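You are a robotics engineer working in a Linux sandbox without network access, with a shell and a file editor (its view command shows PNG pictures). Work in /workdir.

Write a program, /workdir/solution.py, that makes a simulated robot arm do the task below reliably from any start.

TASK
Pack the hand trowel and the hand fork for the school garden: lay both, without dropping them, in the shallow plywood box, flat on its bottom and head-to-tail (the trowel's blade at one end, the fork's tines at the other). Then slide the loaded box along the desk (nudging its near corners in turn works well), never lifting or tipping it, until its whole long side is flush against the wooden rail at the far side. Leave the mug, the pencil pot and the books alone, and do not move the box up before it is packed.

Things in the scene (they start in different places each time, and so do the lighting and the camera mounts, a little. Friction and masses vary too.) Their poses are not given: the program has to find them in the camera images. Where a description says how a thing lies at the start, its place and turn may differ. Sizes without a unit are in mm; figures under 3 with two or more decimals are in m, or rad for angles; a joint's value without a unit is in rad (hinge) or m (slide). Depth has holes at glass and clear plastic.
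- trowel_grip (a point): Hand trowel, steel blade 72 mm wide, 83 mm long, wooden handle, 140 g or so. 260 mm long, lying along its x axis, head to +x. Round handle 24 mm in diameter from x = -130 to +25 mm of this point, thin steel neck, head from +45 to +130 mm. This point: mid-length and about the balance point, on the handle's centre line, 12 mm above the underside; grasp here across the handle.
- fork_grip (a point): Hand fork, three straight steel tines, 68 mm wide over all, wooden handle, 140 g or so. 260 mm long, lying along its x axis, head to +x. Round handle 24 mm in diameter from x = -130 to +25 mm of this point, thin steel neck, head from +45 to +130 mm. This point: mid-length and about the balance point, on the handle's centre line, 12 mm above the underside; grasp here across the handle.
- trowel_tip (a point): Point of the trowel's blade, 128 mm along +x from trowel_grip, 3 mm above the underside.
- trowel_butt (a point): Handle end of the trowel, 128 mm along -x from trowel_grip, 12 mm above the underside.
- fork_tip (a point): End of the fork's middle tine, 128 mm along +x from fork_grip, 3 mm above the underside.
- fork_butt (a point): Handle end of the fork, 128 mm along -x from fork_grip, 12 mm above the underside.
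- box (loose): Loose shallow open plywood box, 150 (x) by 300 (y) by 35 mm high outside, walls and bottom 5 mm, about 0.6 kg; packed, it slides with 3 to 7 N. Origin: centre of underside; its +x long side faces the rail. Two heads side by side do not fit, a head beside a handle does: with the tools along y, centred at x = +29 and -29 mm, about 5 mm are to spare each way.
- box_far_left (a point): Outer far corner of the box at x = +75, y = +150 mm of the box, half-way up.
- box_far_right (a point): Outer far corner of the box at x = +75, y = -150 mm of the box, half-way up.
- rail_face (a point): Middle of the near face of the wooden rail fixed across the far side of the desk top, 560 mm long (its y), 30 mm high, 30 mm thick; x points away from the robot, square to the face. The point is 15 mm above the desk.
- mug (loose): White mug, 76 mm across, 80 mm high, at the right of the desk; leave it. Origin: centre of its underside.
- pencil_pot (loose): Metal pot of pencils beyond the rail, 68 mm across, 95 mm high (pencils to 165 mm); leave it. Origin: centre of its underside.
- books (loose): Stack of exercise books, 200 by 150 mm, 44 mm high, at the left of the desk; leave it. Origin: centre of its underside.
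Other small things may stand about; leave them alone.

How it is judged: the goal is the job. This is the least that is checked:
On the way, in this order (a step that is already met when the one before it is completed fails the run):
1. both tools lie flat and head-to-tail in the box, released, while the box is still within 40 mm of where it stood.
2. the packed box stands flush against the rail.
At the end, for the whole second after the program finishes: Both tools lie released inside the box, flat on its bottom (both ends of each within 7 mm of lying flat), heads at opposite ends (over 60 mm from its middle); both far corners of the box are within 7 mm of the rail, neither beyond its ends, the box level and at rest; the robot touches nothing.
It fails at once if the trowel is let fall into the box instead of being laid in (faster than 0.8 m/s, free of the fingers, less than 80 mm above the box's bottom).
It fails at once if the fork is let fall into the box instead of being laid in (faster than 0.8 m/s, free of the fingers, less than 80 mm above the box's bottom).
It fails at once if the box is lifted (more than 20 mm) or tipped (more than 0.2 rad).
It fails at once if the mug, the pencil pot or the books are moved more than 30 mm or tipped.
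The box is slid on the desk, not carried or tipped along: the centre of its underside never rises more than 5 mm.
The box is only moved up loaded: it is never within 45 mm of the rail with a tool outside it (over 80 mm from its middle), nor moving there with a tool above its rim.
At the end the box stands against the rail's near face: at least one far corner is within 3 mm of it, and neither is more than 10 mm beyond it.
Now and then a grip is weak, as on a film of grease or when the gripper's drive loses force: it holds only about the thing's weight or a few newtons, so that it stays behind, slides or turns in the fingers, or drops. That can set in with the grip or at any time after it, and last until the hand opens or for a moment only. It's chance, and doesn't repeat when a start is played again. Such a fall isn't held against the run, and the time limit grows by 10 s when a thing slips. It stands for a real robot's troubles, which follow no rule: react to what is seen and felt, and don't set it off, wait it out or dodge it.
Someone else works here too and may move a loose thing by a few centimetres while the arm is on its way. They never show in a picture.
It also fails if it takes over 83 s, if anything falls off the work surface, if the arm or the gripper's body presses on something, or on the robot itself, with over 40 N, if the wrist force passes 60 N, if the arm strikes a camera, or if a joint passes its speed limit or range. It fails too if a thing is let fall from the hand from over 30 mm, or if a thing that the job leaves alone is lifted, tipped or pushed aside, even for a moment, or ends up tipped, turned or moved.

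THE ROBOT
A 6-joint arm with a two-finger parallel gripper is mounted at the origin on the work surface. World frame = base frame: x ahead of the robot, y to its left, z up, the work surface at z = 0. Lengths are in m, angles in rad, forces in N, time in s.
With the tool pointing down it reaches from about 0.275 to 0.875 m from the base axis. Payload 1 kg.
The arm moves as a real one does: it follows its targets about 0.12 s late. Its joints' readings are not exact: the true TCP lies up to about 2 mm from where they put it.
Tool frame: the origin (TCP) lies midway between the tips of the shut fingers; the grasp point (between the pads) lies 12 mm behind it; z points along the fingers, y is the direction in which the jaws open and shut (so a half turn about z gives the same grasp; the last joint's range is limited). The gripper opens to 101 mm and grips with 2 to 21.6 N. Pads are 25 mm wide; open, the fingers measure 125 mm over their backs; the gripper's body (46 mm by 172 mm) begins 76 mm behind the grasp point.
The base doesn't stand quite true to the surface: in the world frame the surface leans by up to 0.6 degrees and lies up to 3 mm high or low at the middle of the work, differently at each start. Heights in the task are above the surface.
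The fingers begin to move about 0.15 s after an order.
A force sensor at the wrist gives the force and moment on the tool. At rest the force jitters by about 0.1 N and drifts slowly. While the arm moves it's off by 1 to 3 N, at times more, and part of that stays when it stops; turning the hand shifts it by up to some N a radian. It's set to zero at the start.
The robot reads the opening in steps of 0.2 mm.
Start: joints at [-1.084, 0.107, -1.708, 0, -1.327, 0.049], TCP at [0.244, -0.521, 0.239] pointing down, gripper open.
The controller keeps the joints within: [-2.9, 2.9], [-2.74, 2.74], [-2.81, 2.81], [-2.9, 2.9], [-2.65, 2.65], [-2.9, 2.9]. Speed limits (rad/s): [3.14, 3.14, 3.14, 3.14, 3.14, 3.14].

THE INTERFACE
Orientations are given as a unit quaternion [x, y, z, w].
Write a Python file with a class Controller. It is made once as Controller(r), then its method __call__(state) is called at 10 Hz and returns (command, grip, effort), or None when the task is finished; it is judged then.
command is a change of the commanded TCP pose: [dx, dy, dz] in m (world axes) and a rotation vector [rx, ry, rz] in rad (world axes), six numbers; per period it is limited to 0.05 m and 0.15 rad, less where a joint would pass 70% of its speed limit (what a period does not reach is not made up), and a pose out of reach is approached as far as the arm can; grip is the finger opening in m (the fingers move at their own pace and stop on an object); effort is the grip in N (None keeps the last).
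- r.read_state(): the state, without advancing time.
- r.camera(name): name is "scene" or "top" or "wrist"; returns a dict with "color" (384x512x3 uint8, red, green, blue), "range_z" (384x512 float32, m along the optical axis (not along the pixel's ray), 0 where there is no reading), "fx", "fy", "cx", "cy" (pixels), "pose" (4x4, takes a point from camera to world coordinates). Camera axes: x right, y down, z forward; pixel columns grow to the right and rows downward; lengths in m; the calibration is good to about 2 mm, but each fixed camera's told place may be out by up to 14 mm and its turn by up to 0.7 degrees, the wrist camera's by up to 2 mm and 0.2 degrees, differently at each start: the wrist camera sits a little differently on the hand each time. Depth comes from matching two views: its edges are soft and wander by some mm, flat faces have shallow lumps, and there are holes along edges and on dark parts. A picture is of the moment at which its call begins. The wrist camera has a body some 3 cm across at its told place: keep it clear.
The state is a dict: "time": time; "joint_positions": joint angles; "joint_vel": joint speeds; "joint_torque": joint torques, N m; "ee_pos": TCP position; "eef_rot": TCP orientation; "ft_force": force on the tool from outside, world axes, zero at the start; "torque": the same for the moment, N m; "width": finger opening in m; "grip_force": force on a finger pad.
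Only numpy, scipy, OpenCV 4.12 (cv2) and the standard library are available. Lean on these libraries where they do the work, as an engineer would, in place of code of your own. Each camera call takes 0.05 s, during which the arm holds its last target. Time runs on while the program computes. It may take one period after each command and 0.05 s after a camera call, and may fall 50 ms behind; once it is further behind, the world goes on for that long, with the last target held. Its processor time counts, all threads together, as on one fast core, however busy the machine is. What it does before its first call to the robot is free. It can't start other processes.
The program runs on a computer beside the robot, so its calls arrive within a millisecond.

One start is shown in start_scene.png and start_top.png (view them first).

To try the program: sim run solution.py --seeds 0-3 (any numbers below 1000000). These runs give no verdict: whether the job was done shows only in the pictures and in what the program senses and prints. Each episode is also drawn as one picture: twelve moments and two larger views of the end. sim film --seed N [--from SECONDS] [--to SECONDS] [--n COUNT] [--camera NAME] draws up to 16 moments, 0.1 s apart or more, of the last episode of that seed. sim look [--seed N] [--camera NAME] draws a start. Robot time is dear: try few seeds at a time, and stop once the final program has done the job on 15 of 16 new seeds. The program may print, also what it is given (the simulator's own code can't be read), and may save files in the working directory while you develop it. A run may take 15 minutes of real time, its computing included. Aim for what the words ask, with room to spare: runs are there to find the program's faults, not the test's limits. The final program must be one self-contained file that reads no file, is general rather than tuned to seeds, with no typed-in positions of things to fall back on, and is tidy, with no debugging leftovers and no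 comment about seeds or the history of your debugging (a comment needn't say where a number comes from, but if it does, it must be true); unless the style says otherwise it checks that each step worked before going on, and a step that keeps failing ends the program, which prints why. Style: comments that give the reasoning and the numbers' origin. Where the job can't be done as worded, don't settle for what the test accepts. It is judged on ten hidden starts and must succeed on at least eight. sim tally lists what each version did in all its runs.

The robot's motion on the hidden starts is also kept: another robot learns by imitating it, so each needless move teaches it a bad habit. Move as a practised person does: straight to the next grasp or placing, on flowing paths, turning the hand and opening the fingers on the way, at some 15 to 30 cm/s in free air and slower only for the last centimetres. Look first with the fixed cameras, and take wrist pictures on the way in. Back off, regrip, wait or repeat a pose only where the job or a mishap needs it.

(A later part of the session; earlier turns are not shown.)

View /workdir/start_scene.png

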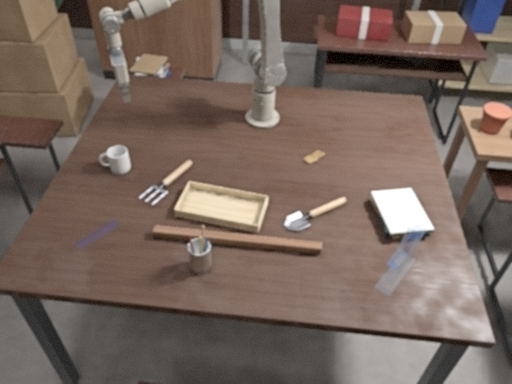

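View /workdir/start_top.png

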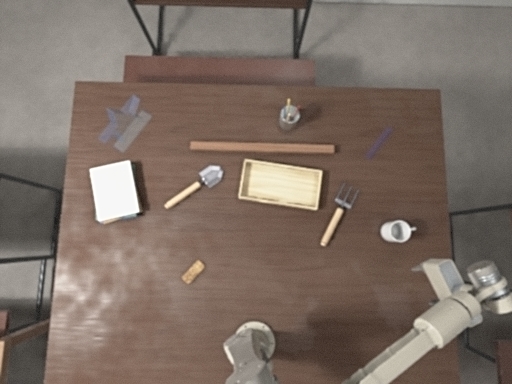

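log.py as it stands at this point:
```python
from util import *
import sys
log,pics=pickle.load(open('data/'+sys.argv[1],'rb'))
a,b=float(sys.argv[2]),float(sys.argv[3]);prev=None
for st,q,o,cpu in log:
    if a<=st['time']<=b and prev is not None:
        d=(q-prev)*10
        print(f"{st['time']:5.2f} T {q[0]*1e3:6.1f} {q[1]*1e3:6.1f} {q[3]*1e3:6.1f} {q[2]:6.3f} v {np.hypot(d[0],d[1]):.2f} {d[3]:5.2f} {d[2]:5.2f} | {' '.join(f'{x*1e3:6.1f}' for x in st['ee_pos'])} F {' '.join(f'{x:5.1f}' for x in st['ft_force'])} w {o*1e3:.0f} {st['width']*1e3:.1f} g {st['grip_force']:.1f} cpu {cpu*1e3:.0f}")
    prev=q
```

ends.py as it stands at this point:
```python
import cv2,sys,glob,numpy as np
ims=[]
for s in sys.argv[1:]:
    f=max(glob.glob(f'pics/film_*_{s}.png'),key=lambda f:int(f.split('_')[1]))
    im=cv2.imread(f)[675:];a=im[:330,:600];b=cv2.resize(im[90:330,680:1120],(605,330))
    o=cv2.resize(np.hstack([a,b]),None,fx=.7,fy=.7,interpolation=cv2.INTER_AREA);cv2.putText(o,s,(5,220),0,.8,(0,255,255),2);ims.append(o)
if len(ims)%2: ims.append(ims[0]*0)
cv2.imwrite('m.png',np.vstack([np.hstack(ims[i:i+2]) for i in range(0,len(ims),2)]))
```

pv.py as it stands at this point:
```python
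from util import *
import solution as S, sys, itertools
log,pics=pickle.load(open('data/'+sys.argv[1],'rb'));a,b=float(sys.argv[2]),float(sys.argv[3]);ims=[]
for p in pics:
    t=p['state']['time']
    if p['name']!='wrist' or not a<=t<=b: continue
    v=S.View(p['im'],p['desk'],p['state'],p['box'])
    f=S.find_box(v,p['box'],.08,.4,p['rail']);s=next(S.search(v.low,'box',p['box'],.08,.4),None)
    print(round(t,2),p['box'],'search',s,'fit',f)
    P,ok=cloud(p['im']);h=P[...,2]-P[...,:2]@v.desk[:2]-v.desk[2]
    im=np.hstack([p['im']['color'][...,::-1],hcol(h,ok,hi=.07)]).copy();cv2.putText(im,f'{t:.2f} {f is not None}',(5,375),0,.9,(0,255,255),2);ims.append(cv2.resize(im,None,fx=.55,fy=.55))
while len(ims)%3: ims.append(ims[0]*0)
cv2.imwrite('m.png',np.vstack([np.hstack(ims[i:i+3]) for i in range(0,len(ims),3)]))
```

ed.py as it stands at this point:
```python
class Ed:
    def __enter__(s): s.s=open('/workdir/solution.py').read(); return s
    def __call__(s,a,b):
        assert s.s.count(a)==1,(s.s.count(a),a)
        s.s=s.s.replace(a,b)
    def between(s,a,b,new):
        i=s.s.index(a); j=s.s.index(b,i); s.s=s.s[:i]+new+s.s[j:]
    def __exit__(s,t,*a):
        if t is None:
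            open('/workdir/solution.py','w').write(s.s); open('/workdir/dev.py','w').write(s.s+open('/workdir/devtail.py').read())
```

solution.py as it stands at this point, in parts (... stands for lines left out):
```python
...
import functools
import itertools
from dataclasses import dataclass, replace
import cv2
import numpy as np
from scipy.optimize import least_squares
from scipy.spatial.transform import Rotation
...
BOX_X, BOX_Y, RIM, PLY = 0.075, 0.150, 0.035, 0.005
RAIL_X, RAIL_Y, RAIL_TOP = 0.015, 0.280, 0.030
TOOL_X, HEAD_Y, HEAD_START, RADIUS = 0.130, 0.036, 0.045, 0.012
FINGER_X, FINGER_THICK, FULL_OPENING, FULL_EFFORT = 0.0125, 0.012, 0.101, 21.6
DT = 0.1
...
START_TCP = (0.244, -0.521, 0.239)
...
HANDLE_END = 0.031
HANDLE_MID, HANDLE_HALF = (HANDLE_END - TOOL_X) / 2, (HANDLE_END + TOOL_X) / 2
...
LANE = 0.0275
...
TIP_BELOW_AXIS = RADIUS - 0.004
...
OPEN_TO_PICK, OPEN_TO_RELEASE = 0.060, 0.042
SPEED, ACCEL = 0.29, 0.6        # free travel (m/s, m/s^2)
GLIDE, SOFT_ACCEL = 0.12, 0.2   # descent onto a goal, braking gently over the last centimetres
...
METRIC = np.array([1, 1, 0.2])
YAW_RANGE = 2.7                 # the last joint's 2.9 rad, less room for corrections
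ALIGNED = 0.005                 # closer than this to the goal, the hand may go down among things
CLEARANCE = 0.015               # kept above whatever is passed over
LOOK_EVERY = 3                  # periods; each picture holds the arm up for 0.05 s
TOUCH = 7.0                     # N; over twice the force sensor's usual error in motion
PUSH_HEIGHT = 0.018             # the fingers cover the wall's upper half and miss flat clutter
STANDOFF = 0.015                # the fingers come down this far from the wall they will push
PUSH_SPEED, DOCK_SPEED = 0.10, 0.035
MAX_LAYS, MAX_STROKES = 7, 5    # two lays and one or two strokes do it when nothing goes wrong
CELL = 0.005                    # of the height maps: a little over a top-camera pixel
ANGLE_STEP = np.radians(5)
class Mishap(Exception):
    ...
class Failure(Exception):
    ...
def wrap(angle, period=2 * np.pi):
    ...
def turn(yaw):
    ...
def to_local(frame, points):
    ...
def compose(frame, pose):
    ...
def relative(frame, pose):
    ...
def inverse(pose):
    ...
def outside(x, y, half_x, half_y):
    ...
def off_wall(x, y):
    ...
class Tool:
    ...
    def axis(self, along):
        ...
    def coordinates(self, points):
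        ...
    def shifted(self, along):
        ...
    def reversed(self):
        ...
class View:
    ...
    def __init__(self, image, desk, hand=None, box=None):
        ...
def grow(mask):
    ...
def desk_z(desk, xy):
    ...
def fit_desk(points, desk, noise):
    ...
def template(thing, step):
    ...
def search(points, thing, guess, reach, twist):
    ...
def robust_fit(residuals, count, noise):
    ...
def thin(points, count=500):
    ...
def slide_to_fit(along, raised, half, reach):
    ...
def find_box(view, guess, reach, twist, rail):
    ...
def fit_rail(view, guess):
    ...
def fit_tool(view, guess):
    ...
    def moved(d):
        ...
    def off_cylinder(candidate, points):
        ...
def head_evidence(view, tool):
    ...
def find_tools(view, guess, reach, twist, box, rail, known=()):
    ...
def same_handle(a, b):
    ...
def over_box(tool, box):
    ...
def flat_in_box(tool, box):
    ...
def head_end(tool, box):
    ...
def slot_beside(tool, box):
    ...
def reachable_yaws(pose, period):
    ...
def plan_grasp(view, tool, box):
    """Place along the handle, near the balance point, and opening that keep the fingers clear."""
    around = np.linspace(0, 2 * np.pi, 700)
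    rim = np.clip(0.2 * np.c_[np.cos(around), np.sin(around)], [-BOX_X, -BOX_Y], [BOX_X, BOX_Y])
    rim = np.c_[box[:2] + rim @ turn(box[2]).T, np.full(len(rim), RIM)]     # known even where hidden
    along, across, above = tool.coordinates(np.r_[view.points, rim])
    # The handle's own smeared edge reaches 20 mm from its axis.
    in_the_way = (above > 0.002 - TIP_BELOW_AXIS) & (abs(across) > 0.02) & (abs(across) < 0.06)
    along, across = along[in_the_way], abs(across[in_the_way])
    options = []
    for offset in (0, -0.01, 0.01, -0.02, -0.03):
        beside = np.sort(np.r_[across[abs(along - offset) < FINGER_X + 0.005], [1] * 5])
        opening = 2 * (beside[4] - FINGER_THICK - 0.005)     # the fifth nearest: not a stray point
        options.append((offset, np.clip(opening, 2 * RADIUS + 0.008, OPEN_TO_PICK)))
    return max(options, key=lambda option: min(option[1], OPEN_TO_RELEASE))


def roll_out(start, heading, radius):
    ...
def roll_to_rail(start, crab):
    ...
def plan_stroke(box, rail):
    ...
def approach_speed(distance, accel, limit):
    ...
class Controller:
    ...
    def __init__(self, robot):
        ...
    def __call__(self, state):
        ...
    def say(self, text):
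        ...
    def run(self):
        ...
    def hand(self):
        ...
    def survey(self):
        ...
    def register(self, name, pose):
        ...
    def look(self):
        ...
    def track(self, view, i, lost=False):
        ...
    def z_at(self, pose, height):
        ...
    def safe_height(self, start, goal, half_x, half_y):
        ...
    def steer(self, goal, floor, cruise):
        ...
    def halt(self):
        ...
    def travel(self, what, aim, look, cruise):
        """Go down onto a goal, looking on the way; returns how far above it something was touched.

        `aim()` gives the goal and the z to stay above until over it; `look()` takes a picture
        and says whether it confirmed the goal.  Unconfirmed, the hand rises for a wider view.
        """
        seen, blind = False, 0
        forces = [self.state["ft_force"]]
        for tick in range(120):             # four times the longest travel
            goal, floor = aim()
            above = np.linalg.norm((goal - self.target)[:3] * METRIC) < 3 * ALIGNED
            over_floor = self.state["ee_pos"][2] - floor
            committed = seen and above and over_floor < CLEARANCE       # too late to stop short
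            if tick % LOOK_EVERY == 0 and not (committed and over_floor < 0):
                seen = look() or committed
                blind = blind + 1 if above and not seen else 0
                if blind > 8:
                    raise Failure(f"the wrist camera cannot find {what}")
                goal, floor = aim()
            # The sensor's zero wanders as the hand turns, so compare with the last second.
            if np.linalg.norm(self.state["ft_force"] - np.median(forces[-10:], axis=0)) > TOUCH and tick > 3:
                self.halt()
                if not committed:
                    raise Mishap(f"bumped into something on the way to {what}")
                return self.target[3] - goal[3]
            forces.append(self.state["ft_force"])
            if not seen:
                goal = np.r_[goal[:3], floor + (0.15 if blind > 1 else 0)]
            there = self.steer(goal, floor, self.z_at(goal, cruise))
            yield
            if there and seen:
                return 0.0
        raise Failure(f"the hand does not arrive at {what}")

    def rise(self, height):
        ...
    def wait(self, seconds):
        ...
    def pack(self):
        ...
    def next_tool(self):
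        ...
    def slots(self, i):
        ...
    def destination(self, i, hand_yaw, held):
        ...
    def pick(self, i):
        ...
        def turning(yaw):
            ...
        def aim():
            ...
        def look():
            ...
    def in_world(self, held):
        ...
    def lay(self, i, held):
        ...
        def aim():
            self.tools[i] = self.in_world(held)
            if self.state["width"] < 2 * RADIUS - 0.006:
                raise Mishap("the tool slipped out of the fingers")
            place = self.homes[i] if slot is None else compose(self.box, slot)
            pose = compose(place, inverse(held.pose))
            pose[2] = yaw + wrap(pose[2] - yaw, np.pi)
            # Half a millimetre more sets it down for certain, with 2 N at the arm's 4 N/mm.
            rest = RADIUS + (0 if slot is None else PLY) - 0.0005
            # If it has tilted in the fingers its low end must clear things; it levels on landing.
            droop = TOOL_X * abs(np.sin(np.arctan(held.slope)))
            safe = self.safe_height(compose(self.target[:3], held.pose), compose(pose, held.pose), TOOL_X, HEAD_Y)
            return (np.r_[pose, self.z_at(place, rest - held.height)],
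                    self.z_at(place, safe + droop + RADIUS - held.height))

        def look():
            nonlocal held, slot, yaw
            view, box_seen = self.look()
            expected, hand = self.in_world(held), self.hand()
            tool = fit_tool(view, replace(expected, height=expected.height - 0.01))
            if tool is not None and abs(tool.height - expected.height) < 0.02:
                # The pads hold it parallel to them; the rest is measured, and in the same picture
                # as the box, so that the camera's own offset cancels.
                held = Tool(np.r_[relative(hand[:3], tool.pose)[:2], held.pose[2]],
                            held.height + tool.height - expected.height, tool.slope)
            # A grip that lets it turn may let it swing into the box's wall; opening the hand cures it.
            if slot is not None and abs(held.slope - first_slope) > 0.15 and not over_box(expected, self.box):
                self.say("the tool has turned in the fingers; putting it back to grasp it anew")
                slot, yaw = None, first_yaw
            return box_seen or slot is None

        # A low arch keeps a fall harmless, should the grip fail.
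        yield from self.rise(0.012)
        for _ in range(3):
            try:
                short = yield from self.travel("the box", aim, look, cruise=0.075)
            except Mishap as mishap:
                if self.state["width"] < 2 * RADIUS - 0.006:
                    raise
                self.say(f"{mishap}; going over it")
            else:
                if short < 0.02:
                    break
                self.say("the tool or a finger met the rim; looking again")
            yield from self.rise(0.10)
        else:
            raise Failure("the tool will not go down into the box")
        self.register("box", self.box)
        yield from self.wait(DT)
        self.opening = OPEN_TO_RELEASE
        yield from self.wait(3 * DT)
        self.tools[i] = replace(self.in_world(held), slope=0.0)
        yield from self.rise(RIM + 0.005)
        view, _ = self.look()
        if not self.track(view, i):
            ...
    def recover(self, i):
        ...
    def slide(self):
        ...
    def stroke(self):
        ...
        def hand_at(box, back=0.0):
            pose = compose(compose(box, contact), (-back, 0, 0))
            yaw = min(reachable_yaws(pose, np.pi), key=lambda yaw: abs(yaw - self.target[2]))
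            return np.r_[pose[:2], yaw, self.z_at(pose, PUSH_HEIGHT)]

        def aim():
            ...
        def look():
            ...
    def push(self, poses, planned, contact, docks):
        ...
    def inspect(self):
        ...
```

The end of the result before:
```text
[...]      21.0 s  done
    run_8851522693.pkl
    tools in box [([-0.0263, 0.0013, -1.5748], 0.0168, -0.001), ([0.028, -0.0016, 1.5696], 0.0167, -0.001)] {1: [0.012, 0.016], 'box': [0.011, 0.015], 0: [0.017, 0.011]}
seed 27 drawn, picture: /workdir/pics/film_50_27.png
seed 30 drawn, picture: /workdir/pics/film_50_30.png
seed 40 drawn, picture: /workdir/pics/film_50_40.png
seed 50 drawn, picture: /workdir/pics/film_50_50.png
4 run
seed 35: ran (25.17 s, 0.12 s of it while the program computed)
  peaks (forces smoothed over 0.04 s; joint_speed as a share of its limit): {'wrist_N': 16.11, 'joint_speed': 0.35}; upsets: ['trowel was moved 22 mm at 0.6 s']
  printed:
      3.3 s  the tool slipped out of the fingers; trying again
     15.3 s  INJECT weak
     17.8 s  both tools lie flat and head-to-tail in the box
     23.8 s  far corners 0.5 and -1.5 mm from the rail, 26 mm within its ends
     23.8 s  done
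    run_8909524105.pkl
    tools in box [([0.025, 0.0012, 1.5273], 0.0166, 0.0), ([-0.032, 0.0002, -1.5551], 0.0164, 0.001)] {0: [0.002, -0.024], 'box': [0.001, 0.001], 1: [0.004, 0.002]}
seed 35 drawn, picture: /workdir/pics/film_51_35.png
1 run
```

```bash
cd /workdir; python3 log.py run_8909524105.pkl 14.3 18; python3 ends.py 27 30 40 50 35; cp m.png m2.png; python3 pv.py run_8909524105.pkl 15.0 17.9; python3 -c "
import cv2,numpy as np
cv2.imwrite('m.png',np.vstack([cv2.imread('m.png'),cv2.resize(cv2.imread('m2.png'),(1689,693))]))"
```

View /workdir/m.png

```text
14.38 T  382.2  215.5   76.0  2.296 v 0.25  0.00 -0.77 |  380.2  268.2   75.2 F  -0.3   1.4  -1.7 w 0 23.5 g 21.6 cpu 45
14.53 T  382.8  190.9   76.0  2.218 v 0.25  0.00 -0.77 |  380.4  239.7   74.8 F  -0.8   3.0  -2.8 w 0 23.5 g 21.6 cpu 0
14.62 T  383.3  166.3   76.0  2.141 v 0.25  0.00 -0.77 |  382.4  218.7   76.3 F   0.1   0.8  -1.0 w 0 23.5 g 21.6 cpu 2
14.72 T  383.9  141.8   76.0  2.064 v 0.25  0.00 -0.77 |  382.4  195.0   76.0 F  -0.8   2.4  -1.5 w 0 23.5 g 21.6 cpu 43
14.88 T  384.5  117.2   76.0  1.987 v 0.25  0.00 -0.77 |  382.5  166.7   75.5 F   0.1   3.7  -2.1 w 0 23.5 g 21.6 cpu 0
14.97 T  385.0   92.7   76.0  1.910 v 0.25  0.00 -0.77 |  384.2  145.1   76.5 F   0.8   0.2  -0.9 w 0 23.5 g 21.6 cpu 0
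15.07 T  385.6   68.1   76.0  1.833 v 0.25  0.00 -0.77 |  384.2  121.3   76.2 F  -0.3   0.1  -2.0 w 0 23.5 g 21.6 cpu 47
15.22 T  386.3   43.6   76.0  1.756 v 0.25  0.00 -0.77 |  384.5   93.4   75.9 F  -1.1   3.8  -2.0 w 0 23.5 g 21.6 cpu 0
15.32 T  386.9   19.0   76.0  1.679 v 0.25  0.00 -0.77 |  385.9   71.5   76.6 F  -1.0   1.1  -1.6 w 0 23.5 g 21.6 cpu 0
15.43 T  387.3    0.8   83.5  1.622 v 0.18  0.08 -0.57 |  386.4   47.6   76.6 F   0.3   0.5  -0.2 w 0 24.0 g 2.0 cpu 46
15.57 T  387.3  -22.5   94.1  1.547 v 0.23  0.11 -0.75 |  387.3   20.1   77.3 F   2.0   4.1  -1.4 w 0 24.4 g 2.1 cpu 0
15.68 T  387.2  -40.8   98.1  1.488 v 0.18  0.04 -0.59 |  386.1    2.8   82.2 F   0.6   1.2  -1.6 w 0 25.3 g 2.1 cpu 2
15.78 T  387.2  -52.7  109.6  1.449 v 0.12  0.12 -0.38 |  386.9  -18.4   91.6 F  -0.0   1.0  -0.6 w 0 25.5 g 2.0 cpu 60
15.93 T  387.2  -58.4  122.7  1.431 v 0.06  0.13 -0.18 |  386.4  -39.7   98.4 F   2.2   2.1  -0.8 w 0 25.5 g 2.1 cpu 0
16.02 T  382.8  -62.3  129.9  1.409 v 0.06  0.07 -0.22 |  384.1  -50.4  106.3 F   0.5  -0.1  -1.6 w 0 24.4 g 1.9 cpu 0
16.12 T  382.3  -62.7  129.6  1.406 v 0.01 -0.00 -0.03 |  386.4  -56.9  119.9 F   0.5   1.1  -0.6 w 0 24.0 g 2.0 cpu 0
16.23 T  382.3  -62.7  121.7  1.406 v 0.00 -0.08  0.00 |  384.7  -61.0  128.9 F   0.1   1.4   0.1 w 0 24.0 g 2.0 cpu 0
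16.32 T  382.3  -62.7  109.7  1.406 v 0.00 -0.12  0.00 |  383.3  -62.0  129.4 F  -0.3   2.0  -0.2 w 0 24.0 g 2.0 cpu 0
16.43 T  382.3  -62.7   97.7  1.406 v 0.00 -0.12  0.00 |  384.3  -62.3  123.9 F  -0.2   1.4   1.0 w 0 24.0 g 2.0 cpu 2
16.52 T  382.3  -62.7   85.7  1.406 v 0.00 -0.12  0.00 |  382.9  -62.3  111.6 F   0.4   2.2   0.0 w 0 24.0 g 2.0 cpu 0
16.62 T  382.3  -62.7   73.7  1.406 v 0.00 -0.12  0.00 |  381.5  -62.3   98.4 F   0.6   1.2  -0.4 w 0 24.0 g 2.0 cpu 2
16.73 T  382.3  -62.7   62.3  1.406 v 0.00 -0.11  0.00 |  381.9  -62.4   86.5 F   0.1   1.6   0.5 w 0 24.0 g 2.0 cpu 2
16.82 T  382.3  -62.7   52.8  1.406 v 0.00 -0.09  0.00 |  382.0  -62.4   74.7 F   0.6   1.4  -0.4 w 0 24.0 g 2.0 cpu 0
16.93 T  382.3  -62.7   45.4  1.406 v 0.00 -0.07  0.00 |  381.9  -62.5   63.3 F   0.5   1.4  -0.8 w 0 24.0 g 2.0 cpu 0
17.02 T  382.3  -62.7   40.0  1.406 v 0.00 -0.05  0.00 |  381.8  -62.5   53.7 F   0.5   1.6  -1.3 w 0 24.0 g 2.0 cpu 2
17.12 T  382.3  -62.7   36.5  1.406 v 0.00 -0.03  0.00 |  382.0  -62.5   46.1 F   0.3   1.2  -0.9 w 0 24.0 g 2.0 cpu 0
17.23 T  382.3  -62.7   35.3  1.406 v 0.00 -0.01  0.00 |  382.0  -62.6   40.5 F  -0.1   1.3  -1.2 w 0 24.0 g 2.0 cpu 0
17.32 T  382.3  -62.7   35.3  1.406 v 0.00  0.00  0.00 |  382.1  -62.6   36.8 F   0.1   1.3  -1.3 w 0 24.0 g 2.0 cpu 0
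17.43 T  382.3  -62.7   35.3  1.406 v 0.00  0.00  0.00 |  382.1  -62.5   35.3 F   0.3   1.5  -0.7 w 42 24.0 g 2.0 cpu 0
17.52 T  382.3  -62.7   35.3  1.406 v 0.00  0.00  0.00 |  382.2  -62.6   35.2 F   0.3   1.1  -0.6 w 42 23.5 g 21.6 cpu 0
17.62 T  382.3  -62.7   35.3  1.406 v 0.00  0.00  0.00 |  382.5  -62.7   35.2 F   0.7   0.8  -0.6 w 42 26.6 g 0.0 cpu 0
17.73 T  382.3  -62.7   42.8  1.406 v 0.00  0.07  0.00 |  383.0  -62.7   35.4 F   0.4   0.9  -0.1 w 42 38.3 g 0.0 cpu 0
17.82 T  380.4  -64.7   57.8  1.371 v 0.03  0.15 -0.35 |  382.0  -62.6   35.3 F   0.4   1.1  -0.7 w 42 41.6 g 0.0 cpu 99
15.07 [ 0.4076 -0.1214 -0.1493] search [ 0.3926 -0.1214 -0.2618] fit None
15.43 [ 0.4076 -0.1214 -0.1493] search [ 0.4076 -0.1264 -0.1745] fit [ 0.4056 -0.1234 -0.16  ]
15.78 [ 0.4056 -0.1234 -0.16  ] search [ 0.4056 -0.1234 -0.1745] fit [ 0.4053 -0.1233 -0.1644]
17.82 [ 0.4053 -0.1233 -0.1644] search [ 0.4053 -0.1233 -0.1745] fit [ 0.4052 -0.1243 -0.1628]
17.82 [ 0.4052 -0.1243 -0.1628] search [ 0.4052 -0.1243 -0.1745] fit [ 0.4054 -0.1243 -0.1618]
```

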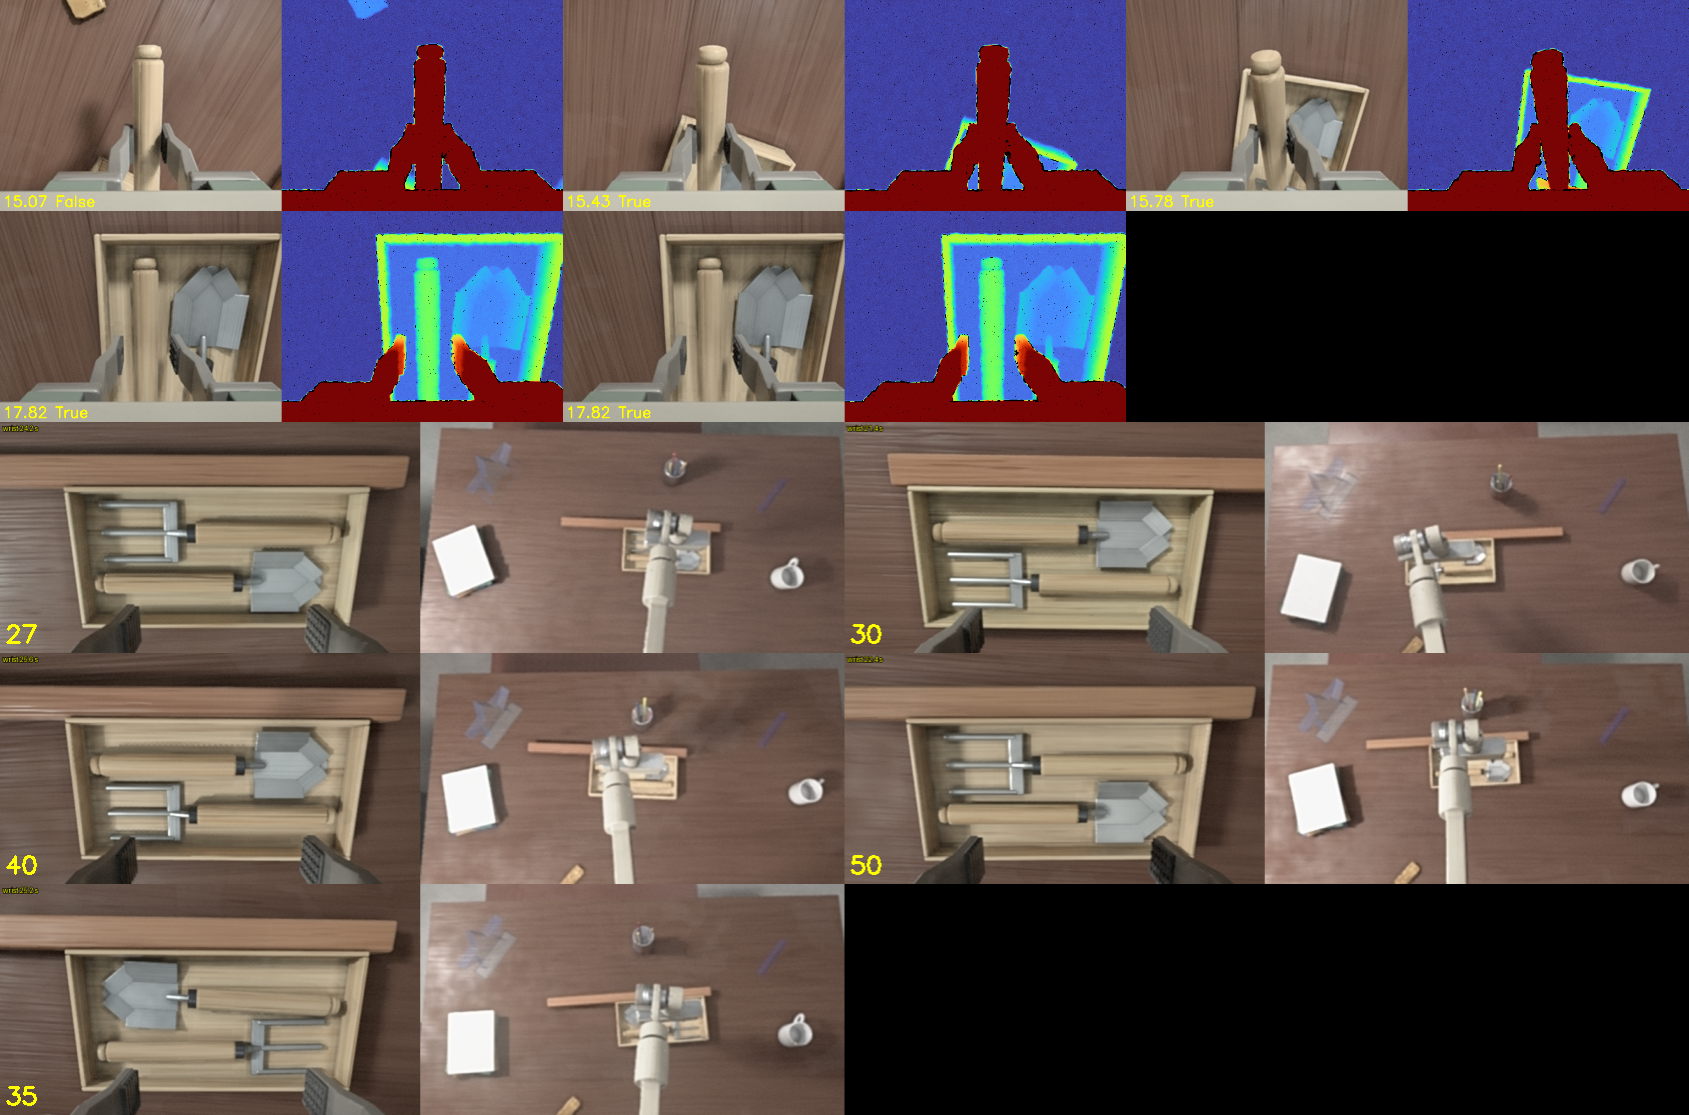

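```bash
cd /workdir; python3 - <<'E'
from ed import Ed
with Ed() as rep:
    rep.between("            # Half a millimetre more sets it down","            safe = self.safe_height(compose",'''            # A tool that hangs tilted levels about the pads on landing, so their height counts.
            # Half a millimetre more sets it down for certain, with 2 N at the arm's 4 N/mm.
            at_pads = held.axis([inverse(held.pose)[0]])[0, 2]
            down = RADIUS + (0 if slot is None else PLY) - at_pads - 0.0005
            underside = held.height - RADIUS - TOOL_X * abs(np.sin(np.arctan(held.slope)))  # at its low end
''')
    rep('''            return (np.r_[pose, self.z_at(place, rest - held.height)],
                    self.z_at(place, safe + droop + RADIUS - held.height))
''','''            return np.r_[pose, self.z_at(place, down)], self.z_at(place, safe - underside)
''')
    rep('''            yaw = min(reachable_yaws(pose, np.pi), key=lambda yaw: abs(yaw - self.target[2]))
''','''            # Either side of the hand can push, but towards the rail the camera must lead.
            yaw = min(reachable_yaws(pose, 2 * np.pi if docks else np.pi), key=lambda yaw: abs(yaw - self.target[2]))
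''')
    rep("if tick % LOOK_EVERY == 0 and","if tick % LOOK_EVERY == 1 and")
    rep("(0, -0.01, 0.01, -0.02, -0.03)","(0, -0.01, 0.01, -0.02, -0.03, -0.05)")
    rep("    return max(options, key=lambda option: min(option[1], OPEN_TO_RELEASE))","    # The first place that leaves 6 mm on each side of the handle, or else the roomiest.\n    return max(options, key=lambda option: min(option[1], 2 * RADIUS + 0.012))")
    rep('''        self.register("box", self.box)
''','''        if slot is not None:
            self.register("box", self.box)
''')
E
cat -n solution.py; awk 'length>120' solution.py
```

```text
     1	"""Lay the trowel and the fork head-to-tail in the box, then slide the box flush to the rail.
     2	
     3	The top camera finds everything roughly; wrist pictures taken on the way in correct each goal
     4	while the arm keeps moving.  Things are recognised by their shape in the depth picture, which
     5	the lighting does not change.  The two tools differ by only 4 mm in head width and are treated
     6	alike.  The box is pushed with both fingers spread against a wall: two contacts steer it.
     7	
     8	A planar pose is (x, y, yaw) and a hand pose (x, y, yaw, z), the fingers pointing down and the
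     9	yaw being that of the hand's x axis.  A "height" is above the desk, a "z" is in the world frame.
    10	"""
    11	import functools
    12	import itertools
    13	from dataclasses import dataclass, replace
    14	
    15	import cv2
    16	import numpy as np
    17	from scipy.optimize import least_squares
    18	from scipy.spatial.transform import Rotation
    19	
    20	# Sizes from the task (m); the _X and _Y figures are half sizes.
    21	BOX_X, BOX_Y, RIM, PLY = 0.075, 0.150, 0.035, 0.005
    22	RAIL_X, RAIL_Y, RAIL_TOP = 0.015, 0.280, 0.030
    23	TOOL_X, HEAD_Y, HEAD_START, RADIUS = 0.130, 0.036, 0.045, 0.012
    24	FINGER_X, FINGER_THICK, FULL_OPENING, FULL_EFFORT = 0.0125, 0.012, 0.101, 21.6
    25	DT = 0.1
    26	# Commands add up from the arm's start pose, which its first reading can miss by 10 mm.
    27	START_TCP = (0.244, -0.521, 0.239)
    28	
    29	# In wrist pictures a ferrule carries the handle's full thickness on from +25 to about +31 mm.
    30	HANDLE_END = 0.031
    31	HANDLE_MID, HANDLE_HALF = (HANDLE_END - TOOL_X) / 2, (HANDLE_END + TOOL_X) / 2
    32	# Across the box's 140 mm a head and a handle leave 22 mm; +-27.5 mm makes three equal gaps.
    33	LANE = 0.0275
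    34	# The fingertips stay 4 mm above what the handle lies on, as the TCP is only known to 2 mm.
    35	TIP_BELOW_AXIS = RADIUS - 0.004
    36	# Openings: 18 mm to spare on each side of a handle on the way in; on letting go in the box the
    37	# fingers' backs stay 9 mm short of the wall and 10 mm short of the other handle.
    38	OPEN_TO_PICK, OPEN_TO_RELEASE = 0.060, 0.042
    39	
    40	SPEED, ACCEL = 0.29, 0.6        # free travel (m/s, m/s^2)
    41	GLIDE, SOFT_ACCEL = 0.12, 0.2   # descent onto a goal, braking gently over the last centimetres
    42	# A radian of yaw counts as 0.2 m of travel.  The hand then turns by under 0.15 rad a period and,
    43	# even against the base joint, under 2.2 rad/s: the limits at which the robot would clip a command.
    44	METRIC = np.array([1, 1, 0.2])
    45	YAW_RANGE = 2.7                 # the last joint's 2.9 rad, less room for corrections
    46	ALIGNED = 0.005                 # closer than this to the goal, the hand may go down among things
    47	CLEARANCE = 0.015               # kept above whatever is passed over
    48	LOOK_EVERY = 3                  # periods; each picture holds the arm up for 0.05 s
    49	TOUCH = 7.0                     # N; over twice the force sensor's usual error in motion
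    50	
    51	PUSH_HEIGHT = 0.018             # the fingers cover the wall's upper half and miss flat clutter
    52	STANDOFF = 0.015                # the fingers come down this far from the wall they will push
    53	PUSH_SPEED, DOCK_SPEED = 0.10, 0.035
    54	MAX_LAYS, MAX_STROKES = 7, 5    # two lays and one or two strokes do it when nothing goes wrong
    55	
    56	CELL = 0.005                    # of the height maps: a little over a top-camera pixel
    57	ANGLE_STEP = np.radians(5)
    58	
    59	
    60	class Mishap(Exception):
    61	    """A step did not work; looking again and repeating it may."""
    62	
    63	
    64	class Failure(Exception):
    65	    """The job cannot be finished."""
    66	
    67	
    68	# ---------------------------------------------------------------- planar geometry
    69	
    70	def wrap(angle, period=2 * np.pi):
    71	    return (angle + period / 2) % period - period / 2
    72	
    73	
    74	def turn(yaw):
    75	    c, s = np.cos(yaw), np.sin(yaw)
    76	    return np.array([[c, -s], [s, c]])
    77	
    78	
    79	def to_local(frame, points):
    80	    """x and y of world points in a planar frame."""
    81	    return ((points[..., :2] - frame[:2]) @ turn(frame[2])).T
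    82	
    83	
    84	def compose(frame, pose):
    85	    """World pose of a pose given in a frame."""
    86	    return np.r_[frame[:2] + turn(frame[2]) @ np.asarray(pose[:2]), frame[2] + pose[2]]
    87	
    88	
    89	def relative(frame, pose):
    90	    """A world pose as seen from a frame."""
    91	    return np.r_[to_local(frame, pose), wrap(pose[2] - frame[2])]
    92	
    93	
    94	def inverse(pose):
    95	    return relative(pose, np.zeros(3))
    96	
    97	
    98	def outside(x, y, half_x, half_y):
    99	    """How far points lie outside a centred rectangle (negative inside)."""
   100	    return np.maximum(abs(x) - half_x, abs(y) - half_y)
   101	
   102	
   103	def off_wall(x, y):
   104	    """Signed distance from the middle of the box's wall, for points in the box's frame."""
   105	    return outside(x, y, BOX_X - PLY / 2, BOX_Y - PLY / 2)
   106	
   107	
   108	@dataclass
   109	class Tool:
   110	    pose: np.ndarray      # of the grip point, yaw towards the head
   111	    height: float         # of the handle's axis at the grip point
   112	    slope: float = 0.0    # rise of the axis per metre towards the head
   113	
   114	    def axis(self, along):
   115	        """Points (x, y, height) of the axis at the given distances from the grip point."""
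   116	        along = np.asarray(along, float)
   117	        return np.c_[self.pose[:2] + np.outer(along, turn(self.pose[2])[:, 0]),
   118	                     self.height + self.slope * along]
   119	
   120	    def coordinates(self, points):
   121	        """Along, across and above the axis."""
   122	        along, across = to_local(self.pose, points)
   123	        return along, across, points[:, 2] - self.height - self.slope * along
   124	
   125	    def shifted(self, along):
   126	        x, y, height = self.axis([along])[0]
   127	        return Tool(np.array([x, y, self.pose[2]]), height, self.slope)
   128	
   129	    def reversed(self):
   130	        """The tool that has the same handle and its head at the other end."""
   131	        other = self.shifted(2 * HANDLE_MID)
   132	        return Tool(other.pose + [0, 0, np.pi], other.height, -other.slope)
   133	
   134	
   135	# ---------------------------------------------------------------- seeing
   136	
   137	class View:
   138	    """One picture as points (x, y, height above the desk), the robot left out."""
   139	
   140	    def __init__(self, image, desk, hand=None, box=None):
   141	        """For a wrist picture, `hand` is the robot's state and `box` the box's expected pose."""
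   142	        self.close = hand is not None
   143	        # Depth scatters by 2 mm in the top camera and by under 1 mm in the wrist camera, which
   144	        # also has pixels to spare.
   145	        self.noise, step = (0.001, 2) if self.close else (0.002, 1)
   146	        depth = image["range_z"][::step, ::step]
   147	        rows, cols = np.indices(depth.shape) * step
   148	        rays = np.dstack([(cols - image["cx"]) / image["fx"], (rows - image["cy"]) / image["fy"],
   149	                          np.ones(depth.shape)])
   150	        world = cv2.transform(rays * depth[..., None], image["pose"][:3])
   151	        if self.close:
   152	            x, y, z = ((world - hand["ee_pos"]) @ Rotation.from_quat(hand["eef_rot"]).as_matrix()).transpose(2, 0, 1)
   153	            gap = abs(y) - hand["width"] / 2
   154	            robot = (z < -0.06) | ((z < 0.003) & (abs(x) < FINGER_X + 0.005)
   155	                                   & (gap > -0.003) & (gap < FINGER_THICK + 0.008))
   156	        else:
   157	            robot = world[..., 2] > 0.2     # the pencils, the tallest things, end at 165 mm
   158	        # Soft edges smear depth into the background, so a rim of pixels goes with the robot.
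   159	        keep = (depth > 0) & ~grow(robot & (depth > 0)) & (world[..., 2] > -0.05)
   160	        self.points = world[keep]
   161	        bare = self.points[::7]
   162	        if box is not None:                 # the box's bottom would pull the plane up
   163	            bare = bare[off_wall(*to_local(box, bare)) > 0.02]
   164	        self.desk = fit_desk(bare, desk, self.noise)
   165	        heights = world[..., 2] - world[..., :2] @ self.desk[:2] - self.desk[2]
   166	        self.points[:, 2] = heights[keep]
   167	        self.eye = image["pose"][:3, 3] - [0, 0, desk_z(self.desk, image["pose"][:2, 3])]
   168	        self.color = image["color"][::step, ::step][keep]
   169	        # What stands well above the rim, with its smeared edges, is not the box or the rail.
   170	        self.low = self.points[~grow(keep & (heights > RIM + 0.008))[keep]]
   171	
   172	
   173	def grow(mask):
   174	    return cv2.dilate(mask.astype(np.uint8), np.ones((5, 5), np.uint8)) > 0
   175	
   176	
   177	def desk_z(desk, xy):
   178	    return desk[:2] @ xy[:2] + desk[2]
   179	
   180	
   181	def fit_desk(points, desk, noise):
   182	    """Plane z = a x + b y + c through the bare desk, in ever narrower bands about `desk`."""
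   183	    design = np.c_[points[:, :2], np.ones(len(points))]
   184	    for band in noise * np.array([15, 6, 3, 2]):
   185	        rest = points[:, 2] - design @ desk
   186	        near = abs(rest) < band
   187	        if near.sum() < 150:
   188	            break
   189	        # The damping keeps the old lean if the desk shows only as a strip a few cm wide.
   190	        normal = design[near].T @ design[near] + near.sum() * np.diag([0.02, 0.02, 0]) ** 2
   191	        desk = desk + np.linalg.solve(normal, design[near].T @ rest[near])
   192	    return desk
   193	
   194	
   195	@functools.cache
   196	def template(thing, step):
   197	    """Plan of a thing turned by `step` angle steps: plus on it, minus just beside it."""
   198	    half_x, half_y = {"box": (BOX_X, BOX_Y), "rail": (RAIL_X, RAIL_Y), "handle": (HANDLE_HALF, RADIUS)}[thing]
   199	    cells = int((np.hypot(half_x, half_y) + 0.02) / CELL)
   200	    grid = np.moveaxis(np.mgrid[-cells:cells + 1, -cells:cells + 1], 0, -1) * CELL
   201	    x, y = np.moveaxis(grid @ turn(step * ANGLE_STEP), -1, 0)
   202	    edge = abs(off_wall(x, y)) - PLY if thing == "box" else outside(x, y, half_x, half_y)
   203	    on, beside = np.clip(0.5 - edge / CELL, 0, 1), np.clip(1.5 - abs(edge - 0.011) / CELL, 0, 1)
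   204	    return (on / on.sum() - 0.6 * beside / beside.sum()).astype(np.float32)
   205	
   206	
   207	def search(points, thing, guess, reach, twist):
   208	    """Yield poses within `reach` and `twist` of `guess` that look like the thing, best first."""
   209	    margin = len(template(thing, 0)) // 2
   210	    cells = round(reach / CELL)
   211	    size = 2 * (cells + margin) + 1
   212	    index = np.rint((points[:, :2] - guess[:2]) / CELL).astype(int) + size // 2
   213	    within = ((index >= 0) & (index < size)).all(axis=1)
   214	    heights = np.full((size, size), -1, np.float32)
   215	    np.maximum.at(heights, tuple(index[within].T), points[within, 2].astype(np.float32))
   216	    heights = np.where(heights < -0.5, cv2.dilate(heights, np.ones((3, 3))), heights)   # fill pinholes
   217	    # A top-hat removes what is wider than the thing, such as the books.  Flat ground then counts
   218	    # slightly against a pose, and ground that is not seen does not count.
   219	    width = 5 if thing == "box" else 11
   220	    ridges = cv2.morphologyEx(np.maximum(heights, 0), cv2.MORPH_TOPHAT, np.ones((width, width)))
   221	    ridges = (np.minimum(ridges, RAIL_TOP) - 0.008) * (heights > -0.5)
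   222	    steps = np.arange(-round(twist / ANGLE_STEP), round(twist / ANGLE_STEP) + 1) + round(guess[2] / ANGLE_STEP)
   223	    scores = np.array([cv2.matchTemplate(ridges, template(thing, int(step) % 36), cv2.TM_CCORR) for step in steps])
   224	    shifts = np.moveaxis(np.mgrid[-cells:cells + 1, -cells:cells + 1], 0, -1) * CELL
   225	    # Where the ends are out of view many places fit equally; then the guess decides.
   226	    scores *= 1 - 0.1 * np.linalg.norm(shifts, axis=2) / reach
   227	    while scores.max() > 0.001:
   228	        k, i, j = np.unravel_index(scores.argmax(), scores.shape)
   229	        pose = np.r_[guess[:2] + shifts[i, j], steps[k] * ANGLE_STEP]
   230	        yield pose
   231	        scores[:, outside(*to_local(pose, guess[:2] + shifts).transpose(0, 2, 1), HANDLE_HALF, 0.02) < 0] = 0
   232	
   233	
   234	def robust_fit(residuals, count, noise):
   235	    return least_squares(residuals, np.zeros(count), loss="cauchy", f_scale=noise, max_nfev=12).x
   236	
   237	
   238	def thin(points, count=500):
   239	    return points[::len(points) // count + 1]
   240	
   241	
   242	def slide_to_fit(along, raised, half, reach):
   243	    """Shift of a bar that best covers the raised points and leaves out the others."""
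   244	    order = np.argsort(along)
   245	    total = np.r_[0, np.cumsum(np.where(raised[order], 1, -1))]
   246	    shifts = np.arange(-reach, reach, 0.001)
   247	    score = total[np.searchsorted(along[order], shifts + half)] - total[np.searchsorted(along[order], shifts - half)]
   248	    return shifts[np.argmax(score - abs(shifts) / reach)]      # a tie goes to the smallest shift
   249	
   250	
   251	def find_box(view, guess, reach, twist, rail):
   252	    """Pose of the box, fitted to its walls; None if the picture does not settle it."""
   253	    pose = next(search(view.low, "box", guess, reach, twist), None)
   254	    if pose is None:
   255	        return None
   256	    # From afar the thin walls blur to 20 mm high; from close by the tools' heads are left out.
   257	    tall = view.low[view.low[:, 2] > (0.022 if view.close else 0.013)]
   258	    # The rail's top, 5 mm below the rim, adjoins the wall of a docked box.
   259	    tall = tall[(outside(*to_local(rail, tall), RAIL_X, RAIL_Y) > 0.008) | (tall[:, 2] > RIM - 0.002)]
   260	    for band in (0.014, 0.007):
   261	        points = thin(tall[abs(off_wall(*to_local(pose, tall))) < band])
   262	        if len(points) < 60:
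   263	            return None
   264	        # From close by a wall shows the face that is turned to the camera, 2.5 mm off its middle.
   265	        (x, y), (eye_x, eye_y) = to_local(pose, points), to_local(pose, view.eye)
   266	        on_end = abs(y) - BOX_Y > abs(x) - BOX_X
   267	        eye_off = np.where(on_end, eye_y * np.sign(y) - BOX_Y, eye_x * np.sign(x) - BOX_X)
   268	        face = np.clip(eye_off / 0.02, -1, 1) * PLY / 2 * (points[:, 2] < RIM - 0.002) * view.close
   269	        pose = pose + robust_fit(lambda d: np.r_[off_wall(*to_local(pose + d, points)) - face, 0.1 * d * METRIC],
   270	                                 3, band / 4)
< truncated lines 271-742 >
...  742	            options += [(abs(yaw - hand_yaw) + later, slot, yaw) for yaw in yaws]
   743	        return min(options, key=lambda option: option[0])
   744	
   745	    def pick(self, i):
   746	        """Grasp tool i; returns its pose in the hand's frame, with the axis's height over the TCP."""
   747	        def turning(yaw):
   748	            held = np.array([0, 0, wrap(self.tools[i].pose[2] - yaw)])
   749	            return abs(yaw - self.target[2]) + self.destination(i, yaw, held)[0]
   750	
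   751	        yaw = min(reachable_yaws(self.tools[i].pose, np.pi), key=turning)
   752	        offset = 0.0
   753	
   754	        def aim():
   755	            grip = self.tools[i].shifted(offset)
   756	            # A tool flat on the desk has a known height; the fit would only add its noise.
   757	            height = RADIUS if grip.height < RADIUS + 0.002 else grip.height
   758	            goal = np.r_[grip.pose[:2], yaw + wrap(grip.pose[2] - yaw, np.pi),
   759	                         self.z_at(grip.pose, height - TIP_BELOW_AXIS)]
   760	            safe = self.safe_height(self.target[:3], goal[:3], FINGER_X, OPEN_TO_PICK / 2 + FINGER_THICK)
   761	            return goal, self.z_at(goal, max(safe, height + RADIUS + CLEARANCE))
   762	
   763	        def look():
   764	            nonlocal offset
   765	            if np.hypot(*(self.tools[i].pose - self.hand()[:3])[:2]) > 0.25:
   766	                return False                # still out of view
   767	            view, _ = self.look()
   768	            overhead = np.hypot(*(self.tools[i].pose - self.target[:3])[:2]) < 0.04
   769	            if not (self.track(view, i) or overhead and self.track(view, i, lost=True)):
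   770	                return False
   771	            offset, self.opening = plan_grasp(view, self.tools[i], self.box)
   772	            return True
   773	
   774	        if self.state["ee_pos"][2] > self.z_at(self.target, RIM):
   775	            self.opening = OPEN_TO_PICK
   776	        short = yield from self.travel("the tool", aim, look, cruise=0.12)
   777	        if short > 0.006:
   778	            raise Mishap("the fingers landed on something beside the handle")
   779	        if i not in self.top_errors:
   780	            self.homes[i] = self.tools[i].pose
   781	        self.register(i, self.tools[i].pose)
   782	        # The fingers start 0.15 s late, which gives the arm time to settle.
   783	        self.opening = 0.0
   784	        for _ in range(12):
   785	            yield from self.wait(DT)
   786	            if self.state["grip_force"] > 0.5 and self.state["width"] < 2 * RADIUS + 0.001:
   787	                break
   788	        if abs(self.state["width"] - 2 * RADIUS) > 0.005:
   789	            raise Mishap(f"the fingers closed to {self.state['width'] * 1000:.0f} mm, not on a handle")
   790	        tool, hand = self.tools[i], self.hand()
   791	        flip = np.pi * round(wrap(tool.pose[2] - hand[2]) / np.pi)
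   792	        return Tool(np.array([-offset * np.cos(flip), 0, flip]), TIP_BELOW_AXIS - offset * tool.slope, tool.slope)
   793	
   794	    def in_world(self, held):
   795	        """The held tool, where the measured hand pose puts it."""
   796	        hand = self.hand()
   797	        return Tool(compose(hand[:3], held.pose), hand[3] - desk_z(self.desk, hand) + held.height, held.slope)
   798	
   799	    def lay(self, i, held):
   800	        """Carry tool i to its slot, watching it in the fingers, lay it down and let go."""
   801	        _, slot, yaw = self.destination(i, self.target[2], held.pose)
   802	        first_yaw, first_slope = self.target[2], held.slope
   803	        if slot is None:
   804	            self.say("the other tool lies in the way; putting this one aside")
   805	
   806	        def aim():
   807	            self.tools[i] = self.in_world(held)
   808	            if self.state["width"] < 2 * RADIUS - 0.006:
   809	                raise Mishap("the tool slipped out of the fingers")
   810	            place = self.homes[i] if slot is None else compose(self.box, slot)
   811	            pose = compose(place, inverse(held.pose))
   812	            pose[2] = yaw + wrap(pose[2] - yaw, np.pi)
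   813	            # A tool that hangs tilted levels about the pads on landing, so their height counts.
   814	            # Half a millimetre more sets it down for certain, with 2 N at the arm's 4 N/mm.
   815	            at_pads = held.axis([inverse(held.pose)[0]])[0, 2]
   816	            down = RADIUS + (0 if slot is None else PLY) - at_pads - 0.0005
   817	            underside = held.height - RADIUS - TOOL_X * abs(np.sin(np.arctan(held.slope)))  # at its low end
   818	            safe = self.safe_height(compose(self.target[:3], held.pose), compose(pose, held.pose), TOOL_X, HEAD_Y)
   819	            return np.r_[pose, self.z_at(place, down)], self.z_at(place, safe - underside)
   820	
   821	        def look():
   822	            nonlocal held, slot, yaw
   823	            view, box_seen = self.look()
   824	            expected, hand = self.in_world(held), self.hand()
   825	            tool = fit_tool(view, replace(expected, height=expected.height - 0.01))
   826	            if tool is not None and abs(tool.height - expected.height) < 0.02:
   827	                # The pads hold it parallel to them; the rest is measured, and in the same picture
   828	                # as the box, so that the camera's own offset cancels.
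   829	                held = Tool(np.r_[relative(hand[:3], tool.pose)[:2], held.pose[2]],
   830	                            held.height + tool.height - expected.height, tool.slope)
   831	            # A grip that lets it turn may let it swing into the box's wall; opening the hand cures it.
   832	            if slot is not None and abs(held.slope - first_slope) > 0.15 and not over_box(expected, self.box):
   833	                self.say("the tool has turned in the fingers; putting it back to grasp it anew")
   834	                slot, yaw = None, first_yaw
   835	            return box_seen or slot is None
   836	
   837	        # A low arch keeps a fall harmless, should the grip fail.
   838	        yield from self.rise(0.012)
   839	        for _ in range(3):
   840	            try:
   841	                short = yield from self.travel("the box", aim, look, cruise=0.075)
   842	            except Mishap as mishap:
   843	                if self.state["width"] < 2 * RADIUS - 0.006:
   844	                    raise
   845	                self.say(f"{mishap}; going over it")
   846	            else:
   847	                if short < 0.02:
   848	                    break
   849	                self.say("the tool or a finger met the rim; looking again")
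   850	            yield from self.rise(0.10)
   851	        else:
   852	            raise Failure("the tool will not go down into the box")
   853	        if slot is not None:
   854	            self.register("box", self.box)
   855	        yield from self.wait(DT)
   856	        self.opening = OPEN_TO_RELEASE
   857	        yield from self.wait(3 * DT)
   858	        self.tools[i] = replace(self.in_world(held), slope=0.0)
   859	        yield from self.rise(RIM + 0.005)
   860	        view, _ = self.look()
   861	        if not self.track(view, i):
   862	            raise Mishap("the tool is not where it was laid")
   863	        if slot is not None and not flat_in_box(self.tools[i], self.box):
   864	            self.say("the tool does not lie flat; laying it again")
   865	
   866	    def recover(self, i):
   867	        """Open the hand and find tool i again, from just high enough to see it."""
   868	        self.opening = max(self.opening, OPEN_TO_RELEASE)
   869	        above = np.r_[self.tools[i].pose[:2], self.target[2]]
   870	        for tick in range(40):
   871	            # Half a second lets a fallen tool come to rest; only if it does not show, go higher.
   872	            z = self.z_at(above, 0.08 if tick < 7 else 0.2)
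   873	            self.steer(np.r_[above, z], self.z_at(above, RIM + CLEARANCE), z)
   874	            yield
   875	            if tick >= 4 and tick % 2 == 0 and self.track(self.look()[0], i, lost=True):
   876	                return
   877	        raise Failure("the tool cannot be found again")
   878	
   879	    # -- sliding
   880	
   881	    def slide(self):
   882	        for _ in range(MAX_STROKES):
   883	            try:
   884	                docks = yield from self.stroke()
   885	            except Mishap as mishap:
   886	                self.say(f"{mishap}; trying again")
   887	                yield from self.rise(RIM + 2 * CLEARANCE)
   888	                continue
   889	            if docks and (yield from self.inspect()):
   890	                return
   891	        raise Failure(f"the box is not flush with the rail after {MAX_STROKES} pushes")
   892	
   893	    def stroke(self):
   894	        """Come down beside the box and push it once; returns whether that was up to the rail."""
   895	        path, contact, docks = plan_stroke(self.box, self.rail)
   896	
   897	        def hand_at(box, back=0.0):
   898	            pose = compose(compose(box, contact), (-back, 0, 0))
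   899	            # Either side of the hand can push, but towards the rail the camera must lead.
   900	            yaw = min(reachable_yaws(pose, 2 * np.pi if docks else np.pi), key=lambda yaw: abs(yaw - self.target[2]))
   901	            return np.r_[pose[:2], yaw, self.z_at(pose, PUSH_HEIGHT)]
   902	
   903	        def aim():
   904	            goal = hand_at(self.box, STANDOFF)
   905	            if self.state["ee_pos"][2] > self.z_at(goal, RIM):
   906	                self.opening = FULL_OPENING
   907	            return goal, self.z_at(goal, self.safe_height(self.target[:3], goal[:3], FINGER_X, BOX_X))
   908	
   909	        def look():
   910	            nonlocal path, contact, docks
   911	            before, (_, seen) = self.box, self.look()
   912	            plan = plan_stroke(self.box, self.rail)
   913	            # Noise must not swap one kind of stroke for the other on the way there.
   914	            if plan[2] == docks or np.hypot(*(self.box - before)[:2]) > 0.008:
   915	                path, contact, docks = plan
   916	            return seen
   917	
   918	        if (yield from self.travel("the box", aim, look, cruise=0.11)) > 0.008:
   919	            raise Mishap("the fingers landed on something beside the box")
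   920	        # The hand rides with the box.  At the rail it goes on, as the arm gives about 1 mm per N.
   921	        poses = [self.target.copy()] + [hand_at(box) for box in path]
   922	        planned = len(poses) - 1
   923	        if docks:
   924	            poses.append(poses[-1] + np.r_[0.05 * turn(self.rail[2])[:, 0], 0, 0])
   925	        poses = np.array(poses)
   926	        poses[:, 2] = np.unwrap(poses[:, 2], period=np.pi)
   927	        yield from self.push(poses, planned, contact, docks)
   928	        return docks
   929	
   930	    def push(self, poses, planned, contact, docks):
   931	        """Follow the hand poses, beyond index `planned` until the rail resists; then back off."""
   932	        marks = np.r_[0, np.cumsum(np.linalg.norm(np.diff(poses[:, :2], axis=0), axis=1) + 1e-9)]
   933	        flip = np.pi * round(wrap(self.target[2] - self.box[2] - contact[2]) / np.pi)
   934	        zero, sliding = self.state["ft_force"], []
   935	        done = speed = lift = 0.0
   936	        while done < marks[-1]:
   937	            forward = turn(self.target[2] + flip)[:, 0]
   938	            force = self.state["ft_force"] - zero
   939	            resistance, left = -force[:2] @ forward, marks[planned] - done
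   940	            if left > 0.01 and resistance > 1.5:
   941	                sliding.append(resistance)
   942	            # 5 N more than it took to slide (at most 7 N, says the task) is the rail.
   943	            if np.linalg.norm(force[:2]) > 22 or (docks and left < 0 and resistance > np.median(sliding or [7]) + 5):
   944	                break
   945	            # As the arm gives way its fingers rub up or down the wall, which would lift the box or
   946	            # add to its friction; yielding 0.1 mm per N and period keeps that between 0 and 2.5 N.
   947	            lift = np.clip(lift + 0.0001 * (force[2] - np.clip(force[2], 0, 2.5)), -0.004, 0.004)
   948	            ending = np.sqrt((DOCK_SPEED if docks else 0.02) ** 2 + 2 * SOFT_ACCEL * max(left - 0.005, 0))
   949	            speed = min(speed + SOFT_ACCEL * DT * 1.5, PUSH_SPEED, ending)
   950	            done += speed * DT
   951	            self.target = np.array([np.interp(done, marks, column) for column in poses.T]) + [0, 0, 0, lift]
   952	            yield
   953	        yield from self.wait(2 * DT)        # the arm arrives this much later
   954	        hand = self.hand()
   955	        box = compose(hand[:3] - [0, 0, flip], inverse(contact))
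   956	        box[2] = self.box[2] + wrap(box[2] - self.box[2])
   957	        self.tools = [replace(tool, pose=compose(box, relative(self.box, tool.pose))) for tool in self.tools]
   958	        self.box = box
   959	        # The fingers must leave the wall before they rise, or their friction would tip the box.
   960	        while (self.target[:2] - hand[:2]) @ forward > -0.008:
   961	            self.steer(np.r_[hand[:2] - STANDOFF * forward, self.target[2], hand[3]], -1, -1)
   962	            yield
   963	
   964	    def inspect(self):
   965	        """Rise to where the wrist camera sees box and rail together; returns whether all is well."""
   966	        pose = compose(self.box, (-0.015, 0, 0))
   967	        goal = np.r_[pose[:2], self.target[2], self.z_at(pose, 0.155)]
   968	        while not self.steer(goal, self.z_at(pose, RIM + 2 * CLEARANCE), goal[3]):
   969	            yield
   970	        for _ in range(3):
   971	            yield from self.wait(DT)
   972	            view, box_seen = self.look()
   973	            rail = fit_rail(view, self.rail)
   974	            if box_seen and rail is not None:
   975	                break
   976	        else:
   977	            raise Failure("the wrist camera does not show the box and the rail")
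   978	        self.rail = rail
   979	        x, y = to_local(rail, np.array([compose(self.box, (BOX_X, end * BOX_Y, 0)) for end in (1, -1)]))
   980	        gaps, spare = -RAIL_X - x, RAIL_Y - abs(y).max()
   981	        self.say(f"far corners {gaps[0] * 1000:.1f} and {gaps[1] * 1000:.1f} mm from the rail, "
   982	                 f"{spare * 1000:.0f} mm within its ends")
   983	        if gaps.min() > 0.002 or gaps.max() > 0.004 or spare < 0.005:
   984	            return False
   985	        if not all([self.track(view, i) for i in (0, 1)]) or self.next_tool() is not None:
   986	            raise Failure("the box is at the rail, but the tools no longer show as packed")
   987	        self.say("done")
   988	        return True
```

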